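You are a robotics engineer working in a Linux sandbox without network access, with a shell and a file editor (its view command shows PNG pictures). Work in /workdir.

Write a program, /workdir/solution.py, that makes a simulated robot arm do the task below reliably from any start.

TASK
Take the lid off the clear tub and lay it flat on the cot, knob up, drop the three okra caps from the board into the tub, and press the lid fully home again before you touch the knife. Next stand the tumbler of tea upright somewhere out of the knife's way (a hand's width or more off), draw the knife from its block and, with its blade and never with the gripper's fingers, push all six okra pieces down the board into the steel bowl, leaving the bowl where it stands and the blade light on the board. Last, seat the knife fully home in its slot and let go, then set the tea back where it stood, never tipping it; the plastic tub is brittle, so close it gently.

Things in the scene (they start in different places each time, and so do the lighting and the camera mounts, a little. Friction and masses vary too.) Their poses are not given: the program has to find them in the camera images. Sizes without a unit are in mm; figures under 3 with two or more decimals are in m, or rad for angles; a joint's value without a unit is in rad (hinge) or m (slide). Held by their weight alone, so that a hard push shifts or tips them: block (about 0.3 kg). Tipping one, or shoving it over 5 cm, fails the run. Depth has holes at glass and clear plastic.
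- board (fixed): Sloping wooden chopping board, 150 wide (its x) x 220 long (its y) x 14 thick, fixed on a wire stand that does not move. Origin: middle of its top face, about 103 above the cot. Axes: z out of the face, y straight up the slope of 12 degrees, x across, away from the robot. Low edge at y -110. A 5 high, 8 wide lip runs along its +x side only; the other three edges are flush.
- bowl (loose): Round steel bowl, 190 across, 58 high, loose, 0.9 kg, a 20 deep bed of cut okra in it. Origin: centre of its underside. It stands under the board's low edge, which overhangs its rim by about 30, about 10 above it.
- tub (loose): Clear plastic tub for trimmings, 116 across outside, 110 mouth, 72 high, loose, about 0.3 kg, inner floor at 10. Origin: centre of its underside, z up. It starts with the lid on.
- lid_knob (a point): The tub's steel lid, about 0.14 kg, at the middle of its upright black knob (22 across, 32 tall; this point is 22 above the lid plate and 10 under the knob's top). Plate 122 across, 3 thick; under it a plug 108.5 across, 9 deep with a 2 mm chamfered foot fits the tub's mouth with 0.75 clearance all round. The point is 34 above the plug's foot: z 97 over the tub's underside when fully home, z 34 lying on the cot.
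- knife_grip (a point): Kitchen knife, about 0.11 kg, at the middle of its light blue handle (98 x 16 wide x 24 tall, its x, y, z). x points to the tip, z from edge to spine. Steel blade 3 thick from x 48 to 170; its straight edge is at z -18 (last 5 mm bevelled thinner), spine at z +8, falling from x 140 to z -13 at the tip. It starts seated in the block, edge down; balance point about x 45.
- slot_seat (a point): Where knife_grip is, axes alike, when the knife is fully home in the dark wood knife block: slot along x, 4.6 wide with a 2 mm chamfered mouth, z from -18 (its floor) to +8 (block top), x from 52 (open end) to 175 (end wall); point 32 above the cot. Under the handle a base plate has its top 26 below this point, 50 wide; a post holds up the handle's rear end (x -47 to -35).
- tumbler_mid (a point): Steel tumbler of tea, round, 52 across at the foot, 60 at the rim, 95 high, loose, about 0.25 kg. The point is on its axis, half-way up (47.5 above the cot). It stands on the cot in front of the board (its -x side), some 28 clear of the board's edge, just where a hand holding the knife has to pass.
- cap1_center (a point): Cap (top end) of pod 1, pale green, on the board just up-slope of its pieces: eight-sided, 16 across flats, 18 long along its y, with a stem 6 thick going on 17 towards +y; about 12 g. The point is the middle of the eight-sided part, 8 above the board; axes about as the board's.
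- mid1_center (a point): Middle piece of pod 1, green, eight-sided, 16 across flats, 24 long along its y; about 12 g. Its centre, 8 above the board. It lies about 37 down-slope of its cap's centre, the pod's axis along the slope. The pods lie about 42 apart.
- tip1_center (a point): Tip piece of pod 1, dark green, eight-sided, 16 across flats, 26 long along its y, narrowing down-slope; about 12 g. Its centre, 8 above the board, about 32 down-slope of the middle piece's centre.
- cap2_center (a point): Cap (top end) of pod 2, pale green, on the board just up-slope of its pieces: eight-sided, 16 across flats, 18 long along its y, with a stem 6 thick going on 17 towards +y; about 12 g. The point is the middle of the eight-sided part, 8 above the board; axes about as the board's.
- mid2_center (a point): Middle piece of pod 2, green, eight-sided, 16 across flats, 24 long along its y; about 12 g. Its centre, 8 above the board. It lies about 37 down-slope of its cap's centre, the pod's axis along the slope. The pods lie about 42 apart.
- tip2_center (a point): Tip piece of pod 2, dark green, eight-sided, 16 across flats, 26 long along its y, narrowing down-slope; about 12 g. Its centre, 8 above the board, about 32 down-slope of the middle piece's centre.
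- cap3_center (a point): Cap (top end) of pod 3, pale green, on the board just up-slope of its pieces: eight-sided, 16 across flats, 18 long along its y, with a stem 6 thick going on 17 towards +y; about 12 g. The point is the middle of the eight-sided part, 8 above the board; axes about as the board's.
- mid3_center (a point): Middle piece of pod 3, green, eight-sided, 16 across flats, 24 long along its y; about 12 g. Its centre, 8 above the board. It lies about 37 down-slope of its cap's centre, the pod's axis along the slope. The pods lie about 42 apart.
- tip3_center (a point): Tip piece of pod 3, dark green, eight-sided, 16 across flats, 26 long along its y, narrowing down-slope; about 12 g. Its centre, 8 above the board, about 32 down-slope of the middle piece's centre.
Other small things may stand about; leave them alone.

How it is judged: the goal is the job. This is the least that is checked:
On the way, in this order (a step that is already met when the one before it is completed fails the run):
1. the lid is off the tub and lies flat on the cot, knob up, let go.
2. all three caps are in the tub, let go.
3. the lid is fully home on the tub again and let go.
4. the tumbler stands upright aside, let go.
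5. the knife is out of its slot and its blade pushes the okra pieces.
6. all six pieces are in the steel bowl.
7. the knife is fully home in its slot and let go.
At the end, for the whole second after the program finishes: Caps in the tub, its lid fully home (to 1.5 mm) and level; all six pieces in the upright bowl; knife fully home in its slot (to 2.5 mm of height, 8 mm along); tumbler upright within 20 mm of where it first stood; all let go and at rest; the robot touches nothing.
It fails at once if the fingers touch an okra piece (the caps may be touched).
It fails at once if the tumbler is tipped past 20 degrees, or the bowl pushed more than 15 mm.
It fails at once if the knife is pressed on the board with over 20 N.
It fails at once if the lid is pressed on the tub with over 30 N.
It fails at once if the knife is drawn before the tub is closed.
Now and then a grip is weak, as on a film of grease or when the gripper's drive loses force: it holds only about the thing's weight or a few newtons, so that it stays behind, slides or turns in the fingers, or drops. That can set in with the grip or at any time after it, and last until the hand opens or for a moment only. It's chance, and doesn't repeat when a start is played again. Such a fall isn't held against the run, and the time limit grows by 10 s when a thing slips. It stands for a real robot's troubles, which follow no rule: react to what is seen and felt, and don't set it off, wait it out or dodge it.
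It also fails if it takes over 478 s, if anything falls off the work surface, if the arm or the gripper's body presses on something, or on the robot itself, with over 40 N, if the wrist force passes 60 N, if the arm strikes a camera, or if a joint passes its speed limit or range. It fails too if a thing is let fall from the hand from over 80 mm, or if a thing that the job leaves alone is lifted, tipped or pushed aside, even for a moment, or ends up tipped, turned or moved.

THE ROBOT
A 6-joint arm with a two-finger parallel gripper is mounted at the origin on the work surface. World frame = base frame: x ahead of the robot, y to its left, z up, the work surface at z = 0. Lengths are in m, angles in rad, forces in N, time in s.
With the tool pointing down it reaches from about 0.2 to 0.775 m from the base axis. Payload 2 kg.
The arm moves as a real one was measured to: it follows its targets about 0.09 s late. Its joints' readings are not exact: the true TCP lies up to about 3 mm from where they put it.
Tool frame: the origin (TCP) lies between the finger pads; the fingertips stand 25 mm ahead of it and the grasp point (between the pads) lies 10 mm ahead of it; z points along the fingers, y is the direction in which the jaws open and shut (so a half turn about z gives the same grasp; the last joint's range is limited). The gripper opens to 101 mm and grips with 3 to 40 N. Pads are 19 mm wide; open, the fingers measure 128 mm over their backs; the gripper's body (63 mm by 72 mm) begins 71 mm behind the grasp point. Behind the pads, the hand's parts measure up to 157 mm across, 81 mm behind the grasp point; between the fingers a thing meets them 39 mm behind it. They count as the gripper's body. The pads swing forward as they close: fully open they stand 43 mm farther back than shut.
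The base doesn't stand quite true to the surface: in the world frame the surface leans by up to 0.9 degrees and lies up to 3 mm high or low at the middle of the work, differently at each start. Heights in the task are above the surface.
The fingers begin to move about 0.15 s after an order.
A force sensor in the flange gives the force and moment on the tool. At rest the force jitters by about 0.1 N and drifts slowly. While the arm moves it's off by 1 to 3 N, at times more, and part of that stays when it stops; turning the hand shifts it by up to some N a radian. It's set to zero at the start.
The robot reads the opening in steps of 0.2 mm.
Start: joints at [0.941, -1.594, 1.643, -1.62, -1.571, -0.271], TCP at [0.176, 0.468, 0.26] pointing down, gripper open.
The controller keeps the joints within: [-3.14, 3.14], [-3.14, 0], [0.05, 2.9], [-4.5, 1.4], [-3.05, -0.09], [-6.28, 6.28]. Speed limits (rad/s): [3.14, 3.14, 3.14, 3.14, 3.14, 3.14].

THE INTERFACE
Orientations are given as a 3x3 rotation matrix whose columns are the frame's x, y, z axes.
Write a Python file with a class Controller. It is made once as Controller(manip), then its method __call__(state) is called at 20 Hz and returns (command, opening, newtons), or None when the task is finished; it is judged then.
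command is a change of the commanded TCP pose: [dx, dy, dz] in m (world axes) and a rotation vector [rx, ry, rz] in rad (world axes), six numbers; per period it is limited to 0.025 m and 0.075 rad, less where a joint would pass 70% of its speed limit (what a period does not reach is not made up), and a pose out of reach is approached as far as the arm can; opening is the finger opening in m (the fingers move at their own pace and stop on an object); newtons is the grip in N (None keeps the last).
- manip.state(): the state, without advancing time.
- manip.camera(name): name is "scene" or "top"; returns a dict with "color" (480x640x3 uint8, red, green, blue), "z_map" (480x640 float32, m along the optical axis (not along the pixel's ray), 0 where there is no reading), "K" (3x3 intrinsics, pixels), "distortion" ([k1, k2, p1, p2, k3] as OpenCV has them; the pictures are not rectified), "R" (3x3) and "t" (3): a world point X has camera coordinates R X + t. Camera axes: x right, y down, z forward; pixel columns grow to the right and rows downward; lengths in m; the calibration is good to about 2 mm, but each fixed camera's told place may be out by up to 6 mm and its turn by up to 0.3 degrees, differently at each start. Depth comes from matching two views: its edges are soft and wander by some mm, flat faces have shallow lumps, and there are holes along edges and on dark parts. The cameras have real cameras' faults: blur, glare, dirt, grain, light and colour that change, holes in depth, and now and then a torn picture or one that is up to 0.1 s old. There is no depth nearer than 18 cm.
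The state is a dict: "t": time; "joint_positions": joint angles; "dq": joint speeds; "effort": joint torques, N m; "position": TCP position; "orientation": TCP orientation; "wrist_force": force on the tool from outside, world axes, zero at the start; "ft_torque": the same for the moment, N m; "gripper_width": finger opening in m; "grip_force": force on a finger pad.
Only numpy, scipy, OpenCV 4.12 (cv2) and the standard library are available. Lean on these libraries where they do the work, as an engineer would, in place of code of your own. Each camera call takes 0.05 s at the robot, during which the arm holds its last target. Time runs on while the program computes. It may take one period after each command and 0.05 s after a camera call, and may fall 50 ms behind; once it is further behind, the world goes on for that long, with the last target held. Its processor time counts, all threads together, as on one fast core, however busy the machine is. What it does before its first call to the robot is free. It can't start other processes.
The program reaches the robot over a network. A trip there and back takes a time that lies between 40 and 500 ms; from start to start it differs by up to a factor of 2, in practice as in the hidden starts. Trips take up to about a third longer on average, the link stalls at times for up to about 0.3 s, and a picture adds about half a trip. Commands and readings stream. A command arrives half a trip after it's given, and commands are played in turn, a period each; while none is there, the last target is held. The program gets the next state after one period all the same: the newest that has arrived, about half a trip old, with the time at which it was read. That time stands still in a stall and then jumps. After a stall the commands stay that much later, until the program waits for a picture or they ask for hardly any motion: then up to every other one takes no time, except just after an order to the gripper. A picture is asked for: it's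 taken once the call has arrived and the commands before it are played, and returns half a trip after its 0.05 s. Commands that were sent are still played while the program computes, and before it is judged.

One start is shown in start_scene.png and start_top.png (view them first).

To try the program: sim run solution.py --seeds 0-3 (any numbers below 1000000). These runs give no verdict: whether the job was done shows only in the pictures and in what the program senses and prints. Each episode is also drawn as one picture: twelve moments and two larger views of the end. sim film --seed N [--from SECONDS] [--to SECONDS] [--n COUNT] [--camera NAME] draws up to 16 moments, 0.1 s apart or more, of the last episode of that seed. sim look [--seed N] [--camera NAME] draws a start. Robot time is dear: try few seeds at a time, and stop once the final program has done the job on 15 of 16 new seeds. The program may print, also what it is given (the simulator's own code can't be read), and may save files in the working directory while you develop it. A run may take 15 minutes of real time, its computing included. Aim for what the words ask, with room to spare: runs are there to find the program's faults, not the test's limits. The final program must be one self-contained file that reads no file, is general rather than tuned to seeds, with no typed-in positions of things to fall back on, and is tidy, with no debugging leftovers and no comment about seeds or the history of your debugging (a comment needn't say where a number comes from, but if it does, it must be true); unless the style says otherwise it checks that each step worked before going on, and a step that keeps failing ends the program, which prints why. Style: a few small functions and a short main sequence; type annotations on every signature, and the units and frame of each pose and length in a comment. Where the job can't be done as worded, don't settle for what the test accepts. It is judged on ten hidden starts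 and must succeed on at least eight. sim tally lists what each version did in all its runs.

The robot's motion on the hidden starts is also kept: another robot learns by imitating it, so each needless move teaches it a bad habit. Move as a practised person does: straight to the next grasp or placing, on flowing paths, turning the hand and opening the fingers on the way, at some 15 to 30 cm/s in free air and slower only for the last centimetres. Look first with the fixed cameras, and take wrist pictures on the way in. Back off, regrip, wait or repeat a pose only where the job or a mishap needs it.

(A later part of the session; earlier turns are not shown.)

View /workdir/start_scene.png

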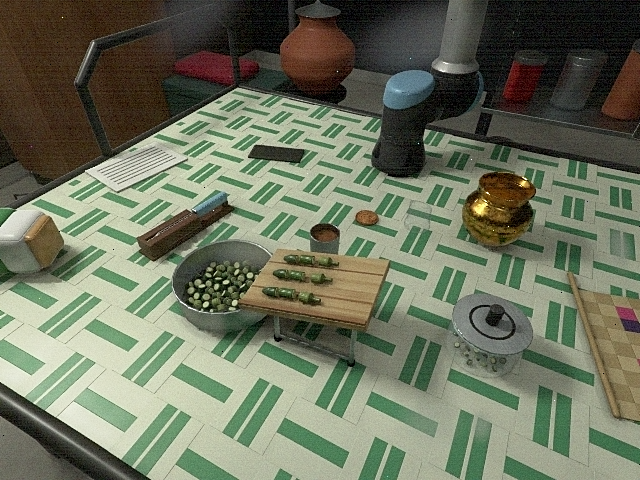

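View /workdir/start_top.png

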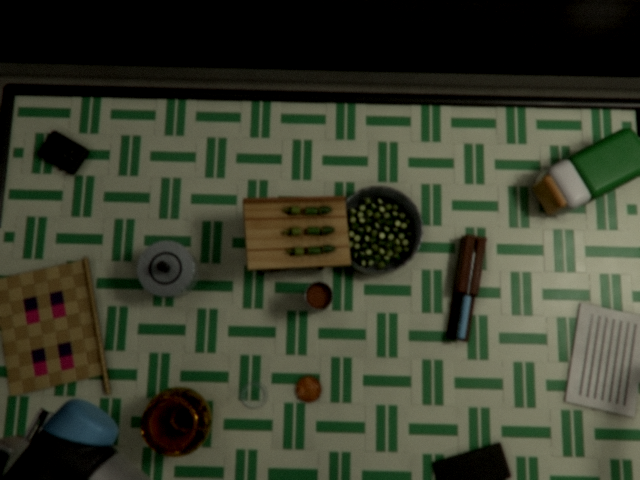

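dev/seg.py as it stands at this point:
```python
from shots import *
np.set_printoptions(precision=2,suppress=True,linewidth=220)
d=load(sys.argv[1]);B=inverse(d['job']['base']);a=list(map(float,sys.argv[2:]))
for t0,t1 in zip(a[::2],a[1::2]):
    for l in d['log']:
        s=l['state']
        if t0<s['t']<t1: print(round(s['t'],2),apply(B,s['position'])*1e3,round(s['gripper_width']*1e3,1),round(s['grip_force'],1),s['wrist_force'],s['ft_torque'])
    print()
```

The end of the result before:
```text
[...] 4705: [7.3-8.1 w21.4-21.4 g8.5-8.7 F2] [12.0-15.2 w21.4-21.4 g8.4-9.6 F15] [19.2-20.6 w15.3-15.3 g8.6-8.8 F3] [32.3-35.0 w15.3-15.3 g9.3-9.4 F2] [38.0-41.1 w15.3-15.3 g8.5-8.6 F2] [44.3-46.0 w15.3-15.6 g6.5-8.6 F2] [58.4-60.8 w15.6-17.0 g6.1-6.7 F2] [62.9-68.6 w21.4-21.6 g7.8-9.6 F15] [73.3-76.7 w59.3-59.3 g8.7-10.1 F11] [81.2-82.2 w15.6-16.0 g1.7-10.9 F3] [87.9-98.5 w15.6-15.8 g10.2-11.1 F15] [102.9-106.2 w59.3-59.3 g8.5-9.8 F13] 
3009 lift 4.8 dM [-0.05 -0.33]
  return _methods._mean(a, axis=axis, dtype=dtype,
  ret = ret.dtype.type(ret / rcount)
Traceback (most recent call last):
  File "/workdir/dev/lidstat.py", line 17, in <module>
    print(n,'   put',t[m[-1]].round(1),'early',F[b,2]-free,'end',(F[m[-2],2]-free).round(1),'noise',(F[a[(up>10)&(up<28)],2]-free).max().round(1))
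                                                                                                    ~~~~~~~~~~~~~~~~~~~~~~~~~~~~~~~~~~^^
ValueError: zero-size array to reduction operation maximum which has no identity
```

```bash
cd /workdir/dev; python3 seg.py 3009 28.5 32 45.8 47.2 | cut -c1-100; python3 seg.py 4705 65.3 68.8 | cut -c1-100
```

View /workdir/pics/film_36_0.png

View /workdir/pics/film_36_1.png

```text
28.56 [499.18 343.71 128.09] 21.4 8.3 [-2.33 -0.21 -1.46] [-0.01  0.06  0.01]
28.61 [499.17 343.72 126.09] 21.4 8.3 [-1.85  0.42 -1.69] [-0.01  0.05  0.  ]
28.65 [499.18 343.71 124.43] 21.4 8.3 [-1.05  0.57 -0.66] [0.01 0.04 0.01]
28.7 [499.17 343.71 122.44] 21.4 8.3 [-1.86  0.53 -0.48] [0.01 0.07 0.02]
28.75 [499.19 343.71 120.44] 21.4 8.3 [-2.92  0.25 -0.54] [0.01 0.06 0.01]
28.8 [499.18 343.71 118.43] 21.4 8.3 [-2.07  0.21 -0.83] [0.01 0.05 0.  ]
28.86 [499.18 343.71 116.1 ] 21.4 8.3 [-2.47  0.31 -0.81] [-0.    0.07  0.01]
28.9 [499.33 343.75 114.56] 21.4 8.8 [0.01 0.05 3.12] [ 0.09 -0.5   0.  ]
28.95 [499.72 343.78 112.94] 21.4 11.0 [1.34 0.31 6.28] [-0.09 -0.79  0.02]
29.0 [500.11 343.82 111.37] 21.9 10.5 [ 3.24 -0.33 10.58] [-0.12 -1.22  0.01]
29.05 [500.38 343.86 109.96] 22.1 9.9 [ 0.68 -0.23 13.43] [-0.23 -0.71  0.  ]
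29.1 [500.35 343.9  108.64] 22.1 9.8 [ 1.09 -0.53 13.54] [-0.2  -0.69 -0.01]
29.15 [500.33 343.91 107.72] 22.4 9.8 [ 1.07 -0.95 13.12] [-0.18 -0.67  0.01]
29.2 [500.31 343.92 107.23] 22.4 9.8 [ 0.67 -0.83 13.32] [-0.15 -0.64 -0.01]
29.26 [500.32 343.92 107.07] 22.4 9.8 [ 0.16 -0.31 13.36] [-0.19 -0.56 -0.  ]
29.3 [500.33 343.93 107.08] 22.4 9.8 [ 0.45 -0.55 13.16] [-0.21 -0.5  -0.01]
29.36 [500.33 343.93 107.09] 22.4 9.8 [ 0.36 -0.77 13.37] [-0.24 -0.49 -0.01]
29.4 [500.33 343.93 107.08] 22.4 9.8 [ 0.38 -0.77 13.38] [-0.21 -0.51  0.01]
29.45 [500.33 343.93 107.08] 22.4 9.8 [ 0.03 -0.47 13.27] [-0.22 -0.52 -0.01]
29.51 [500.32 343.93 107.08] 22.4 9.8 [ 0.08 -0.43 13.28] [-0.24 -0.51 -0.01]
29.55 [500.32 343.92 107.08] 22.4 9.8 [ 0.25 -0.68 13.19] [-0.22 -0.51  0.01]
29.6 [500.32 343.93 107.08] 22.4 9.8 [ 0.39 -0.78 13.32] [-0.23 -0.51  0.01]
29.65 [500.32 343.94 107.08] 22.4 9.8 [ 0.42 -0.62 13.05] [-0.22 -0.51  0.01]
29.7 [500.32 343.93 107.08] 22.4 9.8 [ 0.36 -0.69 13.07] [-0.24 -0.51 -0.01]
29.75 [500.32 343.93 107.08] 22.4 9.8 [ 0.55 -0.45 13.26] [-0.23 -0.51 -0.01]
29.8 [500.33 343.93 107.08] 22.4 9.8 [ 0.04 -0.82 13.45] [-0.23 -0.5  -0.01]
29.85 [500.32 343.93 107.08] 22.4 9.8 [ 0.56 -0.4  13.14] [-0.23 -0.52  0.  ]
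29.91 [500.33 343.93 107.08] 22.4 9.8 [ 0.36 -0.53 13.06] [-0.24 -0.51  0.  ]
29.96 [500.31 343.94 107.07] 22.4 9.8 [ 0.43 -0.58 13.28] [-0.23 -0.51 -0.01]
30.0 [500.32 343.93 107.08] 22.4 9.8 [ 0.25 -0.69 13.14] [-0.23 -0.51  0.01]
30.05 [500.32 343.93 107.07] 22.4 9.8 [ 0.37 -0.27 13.15] [-0.24 -0.52  0.  ]
30.1 [500.32 343.93 107.08] 22.4 9.8 [ 0.39 -0.71 13.46] [-0.22 -0.52  0.  ]
30.15 [500.32 343.93 107.08] 22.4 9.8 [ 0.12 -0.89 13.42] [-0.26 -0.51  0.  ]
30.15 [500.32 343.93 107.08] 22.4 9.8 [ 0.12 -0.89 13.42] [-0.26 -0.51  0.  ]
30.15 [500.32 343.93 107.08] 22.4 9.8 [ 0.12 -0.89 13.42] [-0.26 -0.51  0.  ]
30.15 [500.32 343.93 107.08] 22.4 9.8 [ 0.12 -0.89 13.42] [-0.26 -0.51  0.  ]
30.35 [501.21 343.99 106.76] 22.4 7.9 [-0.12 -0.47  6.2 ] [-0.26 -0.15 -0.01]
30.4 [501.67 344.19 106.35] 22.1 5.2 [-2.02  0.57 -0.04] [0.07 0.24 0.01]
30.46 [501.62 344.19 105.69] 21.4 8.5 [-1.95 -0.09 -1.32] [-0.04  0.09 -0.  ]
30.5 [501.58 344.21 105.49] 21.4 8.5 [-1.67  0.19 -1.18] [-0.04  0.07 -0.  ]
30.56 [501.66 344.7  105.4 ] 21.4 8.5 [-1.94 -0.42 -0.86] [-0.05  0.   -0.01]
30.6 [501.42 345.32 105.28] 21.4 8.5 [-1.28 -1.5  -0.22] [-0.51  0.01 -0.03]
30.65 [500.5  346.02 105.09] 21.4 8.5 [-1.28 -0.22 -1.06] [-0.25 -0.22  0.  ]
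30.71 [498.83 346.27 104.85] 21.4 8.5 [-1.22  0.89 -0.31] [ 0.05 -0.34 -0.01]
30.75 [497.76 345.76 104.73] 21.4 8.5 [-1.95  1.86 -0.44] [ 0.24 -0.29  0.  ]
30.8 [496.83 344.68 104.55] 21.4 8.5 [-1.72  1.83 -0.79] [ 0.4  -0.09 -0.02]
30.85 [496.72 343.29 104.39] 21.4 8.6 [-2.14  2.35 -0.08] [0.48 0.13 0.  ]
30.9 [497.37 342.06 104.18] 21.4 8.7 [-3.83  1.37  1.29] [0.4  0.46 0.  ]
30.95 [498.66 341.38 104.01] 21.4 8.9 [-4.83  0.76  2.95] [0.19 0.66 0.01]
31.01 [500.34 341.53 103.85] 21.4 9.3 [-5.43 -0.99  5.65] [-0.47  1.1   0.01]
31.05 [501.39 342.27 103.82] 21.4 9.5 [-5.63 -2.65  7.65] [-0.96  1.1   0.02]
31.1 [502.13 343.49 103.79] 21.4 9.6 [-4.48 -4.12 10.45] [-1.37  0.75  0.  ]
31.15 [502.07 344.77 103.75] 21.4 9.6 [-1.27 -4.85 10.46] [-1.59 -0.11  0.  ]
31.21 [501.12 345.87 103.7 ] 21.4 9.5 [ 2.26 -3.46  9.52] [-1.18 -1.28 -0.01]
31.25 [500.02 346.17 103.62] 21.4 9.5 [ 4.08 -0.89  7.96] [-0.48 -1.64 -0.02]
31.3 [498.82 345.83 103.58] 21.4 9.5 [3.63 2.29 9.33] [ 0.47 -1.71 -0.02]
31.36 [497.88 344.82 103.51] 21.4 9.6 [ 1.3   5.53 11.79] [ 1.63 -1.01 -0.03]
31.4 [497.8  343.88 103.45] 21.4 9.5 [-0.49  6.27 10.97] [ 1.91 -0.46 -0.01]
31.45 [498.15 342.73 103.06] 21.4 9.8 [-4.96  5.94 11.83] [1.86 0.87 0.  ]
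31.5 [499.07 342.04 102.64] 21.4 9.8 [-8.17  3.24 12.73] [0.88 1.83 0.03]
31.56 [500.3  341.92 102.15] 21.6 9.8 [-8.18  0.05 12.74] [-0.03  1.98  0.02]
31.6 [500.73 342.29 101.75] 21.6 9.8 [-7.79 -1.88 12.47] [-0.56  1.86  0.03]
31.66 [500.66 342.75 101.16] 21.6 9.8 [-3.28 -3.86 11.47] [-1.4   0.44  0.01]
31.7 [500.54 343.04 100.95] 21.6 9.8 [-0.49 -4.12 11.65] [-1.48 -0.39  0.  ]
31.75 [500.42 343.32 100.88] 21.6 9.8 [-0.3  -3.75 12.31] [-1.43 -0.61 -0.  ]
31.8 [500.35 343.43 100.87] 21.6 9.8 [ 0.1  -4.36 12.32] [-1.39 -0.65  0.  ]
31.85 [499.9  343.62 100.51] 24.5 0.0 [-1.93  1.4   0.09] [ 0.02  0.06 -0.  ]
31.91 [499.32 343.7   99.82] 31.8 0.0 [-1.52 -0.11 -0.22] [-0.01  0.08 -0.01]
31.95 [499.26 343.72  99.7 ] 37.2 0.0 [-2.09  0.46  0.26] [-0.    0.07  0.01]

45.84 [ 442.35 -319.51   89.71] 15.6 11.5 [ 7.   -8.6  -1.88] [-0.33 -0.23 -0.09]
45.89 [ 442.35 -319.52   89.73] 15.6 11.5 [ 7.13 -8.56 -2.18] [-0.32 -0.25 -0.09]
45.94 [ 442.3  -319.47   89.91] 15.6 11.5 [ 7.5  -8.37 -3.01] [-0.3  -0.24 -0.1 ]
46.0 [ 442.28 -319.44   90.92] 15.6 11.5 [ 7.28 -8.35 -2.78] [-0.3  -0.24 -0.09]
46.05 [ 442.29 -319.26   93.04] 15.6 11.5 [ 7.62 -9.24 -3.12] [-0.35 -0.22 -0.11]
46.09 [ 442.34 -318.85   96.02] 15.6 11.5 [ 6.82 -9.2  -2.78] [-0.4  -0.23 -0.09]
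46.14 [ 442.71 -317.28  101.15] 15.6 11.5 [ 7.46 -8.62 -2.  ] [-0.51 -0.2  -0.11]
46.19 [ 443.65 -313.61  107.6 ] 15.8 4.3 [  6.58 -10.12  -2.87] [-0.55 -0.19 -0.09]
46.24 [ 445.27 -307.37  114.68] 15.8 4.4 [ 7.38 -9.07 -0.3 ] [-0.3  -0.24 -0.09]
46.29 [ 447.32 -299.43  121.33] 15.8 4.3 [ 7.83 -9.96 -3.23] [-0.53 -0.17 -0.1 ]
46.35 [ 450.26 -287.48  128.87] 16.0 0.5 [  6.29 -10.2   -3.24] [-0.47 -0.2  -0.1 ]
46.39 [ 452.68 -277.86  134.07] 16.0 0.3 [ 6.49 -7.17 -1.3 ] [-0.42 -0.22 -0.09]
46.45 [ 456.21 -263.62  140.76] 16.0 0.0 [ 9.04 -5.78 -2.06] [-0.39 -0.26 -0.12]
46.5 [ 459.28 -251.1   145.96] 16.0 0.0 [ 7.41 -7.32 -2.29] [-0.4  -0.23 -0.12]
46.55 [ 462.36 -238.38  150.7 ] 16.0 0.0 [ 8.16 -7.54 -0.4 ] [-0.39 -0.24 -0.11]
46.59 [ 464.96 -227.69  154.4 ] 16.0 0.0 [  8.21 -10.17   2.42] [-0.41 -0.24 -0.11]
46.64 [ 468.08 -214.8   158.58] 16.0 0.0 [ 7.97 -8.04  0.19] [-0.4  -0.24 -0.11]
46.69 [ 471.23 -201.82  162.5 ] 16.0 0.0 [ 6.31 -7.91 -0.13] [-0.43 -0.25 -0.12]
46.74 [ 474.39 -188.78  166.19] 16.0 0.0 [ 5.26 -8.3   1.06] [-0.46 -0.23 -0.12]
46.79 [ 477.57 -175.7   169.67] 16.0 0.0 [ 6.38 -8.06  1.02] [-0.43 -0.25 -0.14]
46.84 [ 480.76 -162.57  172.96] 16.0 0.0 [ 7.2  -7.07 -0.15] [-0.46 -0.21 -0.12]
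46.89 [ 483.96 -149.39  176.03] 16.0 0.0 [ 7.35 -6.67  1.27] [-0.48 -0.21 -0.13]
46.94 [ 487.17 -136.17  178.92] 16.0 0.0 [ 7.19 -7.51 -1.49] [-0.51 -0.23 -0.13]
46.99 [ 490.38 -122.92  181.62] 16.0 0.0 [ 7.64 -8.23 -0.81] [-0.51 -0.22 -0.13]
47.04 [ 493.6  -109.62  184.11] 16.0 0.0 [ 6.95 -9.83  0.22] [-0.52 -0.19 -0.13]
47.09 [496.85 -96.3  186.41] 16.0 0.0 [ 6.26 -7.44  2.9 ] [-0.51 -0.21 -0.12]
47.14 [500.09 -82.94 188.48] 16.0 0.0 [ 6.76 -8.68  2.01] [-0.52 -0.21 -0.12]

65.33 [ 537.39 -351.53  136.79] 21.4 8.3 [ 2.78  2.51 -1.8 ] [ 0.   -0.04 -0.04]
65.38 [ 537.39 -351.53  135.13] 21.4 8.3 [ 2.43  1.79 -1.82] [-0.01 -0.03 -0.03]
65.42 [ 537.4  -351.52  133.13] 21.4 8.3 [ 2.41  2.26 -1.12] [ 0.01 -0.04 -0.03]
65.48 [ 537.4  -351.52  130.79] 21.4 8.3 [ 1.23  3.15 -1.53] [ 0.01 -0.03 -0.03]
65.53 [ 537.4  -351.51  128.8 ] 21.4 8.3 [ 1.23  3.01 -1.99] [ 0.01 -0.02 -0.03]
65.58 [ 537.4  -351.51  127.13] 21.4 8.3 [ 2.45  2.31 -1.75] [ 0.01 -0.03 -0.02]
65.63 [ 537.4  -351.55  124.81] 21.4 8.5 [2.63 0.72 0.62] [-0.62  0.04 -0.03]
65.67 [ 537.46 -351.9   123.4 ] 21.4 8.6 [ 2.34 -0.05  3.1 ] [-0.94  0.05 -0.01]
65.73 [ 537.52 -352.35  121.47] 21.4 9.3 [ 1.1  -3.64 10.38] [-2.12  0.4  -0.  ]
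65.78 [ 537.55 -352.74  120.18] 21.4 9.6 [-2.31  0.27 14.6 ] [-0.68  1.43 -0.02]
65.83 [ 537.53 -352.57  118.67] 21.4 9.6 [-2.87  1.06 14.55] [-0.48  1.39 -0.03]
65.88 [ 537.52 -352.47  117.64] 21.4 9.6 [-2.3   0.74 14.6 ] [-0.39  1.36 -0.03]
65.93 [ 537.51 -352.42  116.82] 21.4 9.5 [-1.98  0.75 14.1 ] [-0.36  1.41 -0.04]
65.97 [ 537.52 -352.42  116.6 ] 21.4 9.5 [-1.99  0.89 14.23] [-0.31  1.43 -0.04]
66.03 [ 537.51 -352.41  116.5 ] 21.4 9.5 [-2.22  1.14 14.16] [-0.27  1.5  -0.03]
66.08 [ 537.52 -352.41  116.5 ] 21.4 9.5 [-2.28  0.94 14.27] [-0.26  1.51 -0.03]
66.13 [ 537.52 -352.42  116.5 ] 21.4 9.5 [-2.27  0.99 14.14] [-0.27  1.53 -0.04]
66.18 [ 537.52 -352.42  116.5 ] 21.4 9.5 [-2.21  1.12 14.19] [-0.27  1.52 -0.04]
66.22 [ 537.52 -352.42  116.49] 21.4 9.5 [-1.96  1.11 14.32] [-0.26  1.52 -0.04]
66.28 [ 537.52 -352.41  116.5 ] 21.4 9.5 [-2.52  1.57 14.37] [-0.27  1.53 -0.05]
66.33 [ 537.52 -352.42  116.49] 21.4 9.5 [-2.33  1.19 14.23] [-0.26  1.52 -0.05]
66.38 [ 537.52 -352.42  116.49] 21.4 9.5 [-2.1   1.29 14.38] [-0.26  1.52 -0.05]
66.42 [ 537.53 -352.42  116.5 ] 21.4 9.5 [-2.31  1.26 14.37] [-0.26  1.53 -0.04]
66.48 [ 537.53 -352.42  116.51] 21.4 9.5 [-2.47  1.42 13.9 ] [-0.25  1.52 -0.05]
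66.53 [ 537.52 -352.41  116.5 ] 21.4 9.5 [-2.15  0.94 14.04] [-0.27  1.52 -0.05]
66.58 [ 537.52 -352.41  116.49] 21.4 9.5 [-2.48  1.33 14.4 ] [-0.26  1.52 -0.03]
66.63 [ 537.52 -352.41  116.49] 21.4 9.5 [-2.44  1.31 14.09] [-0.27  1.52 -0.04]
66.67 [ 537.52 -352.42  116.51] 21.4 9.5 [-2.09  1.29 14.21] [-0.29  1.51 -0.03]
66.73 [ 537.52 -352.41  116.5 ] 21.4 9.5 [-2.41  1.39 14.24] [-0.27  1.53 -0.03]
66.78 [ 537.52 -352.41  116.5 ] 21.4 9.5 [-2.21  1.16 14.29] [-0.26  1.51 -0.06]
66.83 [ 537.52 -352.41  116.5 ] 21.4 9.5 [-2.18  1.45 14.1 ] [-0.26  1.52 -0.04]
66.88 [ 537.52 -352.42  116.5 ] 21.4 9.5 [-2.21  1.24 14.29] [-0.27  1.52 -0.04]
66.93 [ 537.52 -352.42  116.5 ] 21.4 9.5 [-2.2   1.34 13.96] [-0.26  1.52 -0.04]
66.97 [ 537.52 -352.41  116.51] 21.4 9.5 [-2.51  1.3  14.24] [-0.27  1.52 -0.06]
67.03 [ 537.53 -352.41  116.5 ] 21.4 9.5 [-2.14  1.08 14.16] [-0.27  1.53 -0.06]
67.08 [ 537.52 -352.41  116.49] 21.4 9.5 [-2.01  1.18 14.4 ] [-0.25  1.52 -0.05]
67.13 [ 537.52 -352.42  116.49] 21.4 9.5 [-2.34  1.04 14.27] [-0.27  1.51 -0.04]
67.17 [ 537.57 -352.39  116.49] 21.4 9.5 [-3.06  1.48 14.65] [-0.21  1.71 -0.05]
67.23 [ 537.77 -352.36  116.45] 21.6 9.3 [-6.07  1.78 15.09] [-0.14  2.81 -0.05]
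67.28 [ 538.23 -352.33  116.32] 21.6 9.3 [-7.45  1.4  14.46] [-0.35  3.01 -0.05]
67.33 [ 538.9  -352.14  116.26] 21.6 9.3 [-6.89 -0.56 14.19] [-0.84  2.86 -0.02]
67.38 [ 539.36 -351.7   116.25] 21.6 9.1 [-3.65 -4.16 12.87] [-1.94  1.99 -0.01]
67.42 [ 539.18 -351.05  116.2 ] 21.6 8.8 [ 2.37 -5.71 10.21] [-2.4  -0.06 -0.01]
67.48 [ 538.37 -350.34  116.14] 21.6 8.8 [ 7.79 -2.39 10.88] [-1.63 -1.78 -0.01]
67.53 [ 537.48 -350.26  116.1 ] 21.6 9.0 [10.23  1.86 11.95] [-0.37 -2.66 -0.04]
67.58 [ 536.81 -350.61  115.95] 21.6 9.2 [ 9.59  5.31 13.12] [ 0.79 -2.72 -0.04]
67.62 [ 536.39 -351.53  115.68] 21.6 9.1 [ 8.51  7.54 10.49] [ 1.3  -2.34 -0.02]
67.67 [ 536.18 -352.8   114.99] 21.6 7.9 [3.57 2.42 0.35] [-0.15 -0.61 -0.06]
67.73 [ 536.74 -353.73  113.8 ] 21.6 7.9 [1.11 4.98 1.14] [ 0.66  0.34 -0.06]
67.78 [ 537.86 -353.98  113.28] 21.6 7.9 [-0.15  3.28  0.77] [ 0.19  0.86 -0.05]
67.83 [ 539.1  -353.45  112.95] 21.6 7.9 [0.93 1.66 0.75] [-0.32  0.59 -0.06]
67.88 [ 539.82 -352.35  112.75] 21.6 7.8 [ 1.41  0.07 -0.23] [-0.63  0.32 -0.04]
67.93 [ 539.81 -350.9   112.52] 21.6 7.8 [ 2.65 -0.32  0.11] [-0.74 -0.07 -0.06]
67.98 [ 539.09 -349.72  112.42] 21.6 7.8 [3.37 0.61 0.4 ] [-0.6  -0.45 -0.04]
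68.03 [ 537.84 -349.15  112.29] 21.6 7.9 [4.87 2.37 0.64] [-0.35 -0.72 -0.04]
68.08 [ 536.54 -349.32  112.17] 21.6 8.0 [5.22 3.41 2.1 ] [ 0.23 -0.88 -0.02]
68.13 [ 535.5  -350.2   111.95] 21.6 8.0 [4.58 4.98 1.71] [ 0.66 -0.56 -0.04]
68.17 [ 535.16 -351.16  111.78] 21.6 8.6 [3.1  9.89 8.37] [ 2.08 -0.12 -0.03]
68.23 [ 535.68 -352.7   111.74] 21.6 8.6 [-0.22  8.39  9.04] [ 1.8   0.83 -0.06]
68.28 [ 536.7  -353.65  111.61] 21.6 8.9 [-3.97  8.33 10.97] [ 1.73  1.96 -0.07]
68.33 [ 537.63 -354.11  111.54] 21.6 9.1 [-5.34  6.59 13.78] [ 1.13  2.62 -0.07]
68.38 [ 538.45 -354.14  111.41] 21.6 9.2 [-6.71  3.28 13.58] [ 0.1   2.98 -0.05]
68.43 [ 538.5  -353.89  111.13] 21.6 9.1 [-3.51 -2.05 13.24] [-1.51  2.02 -0.01]
68.48 [ 538.36 -353.61  110.98] 21.6 8.9 [ 1.74 -3.78 11.21] [-2.06  0.27 -0.  ]
68.53 [ 538.22 -353.29  110.86] 21.6 8.9 [ 3.48 -3.79 11.41] [-2.01 -0.42 -0.01]
68.57 [ 538.16 -353.16  110.83] 21.6 9.0 [ 3.97 -3.87 12.17] [-2.02 -0.53 -0.01]
68.63 [ 538.12 -353.07  110.83] 21.6 9.0 [ 3.97 -4.26 11.86] [-2.03 -0.56  0.  ]
68.68 [ 538.04 -352.89  110.74] 22.6 0.0 [0.83 1.66 0.97] [ 0.03  0.14 -0.03]
68.73 [ 537.54 -351.83  109.62] 28.7 0.0 [ 1.59  2.14 -0.29] [ 0.06 -0.01 -0.03]
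68.78 [ 537.45 -351.64  109.27] 34.0 0.0 [1.48 2.52 0.37] [ 0.01 -0.02 -0.02]
```

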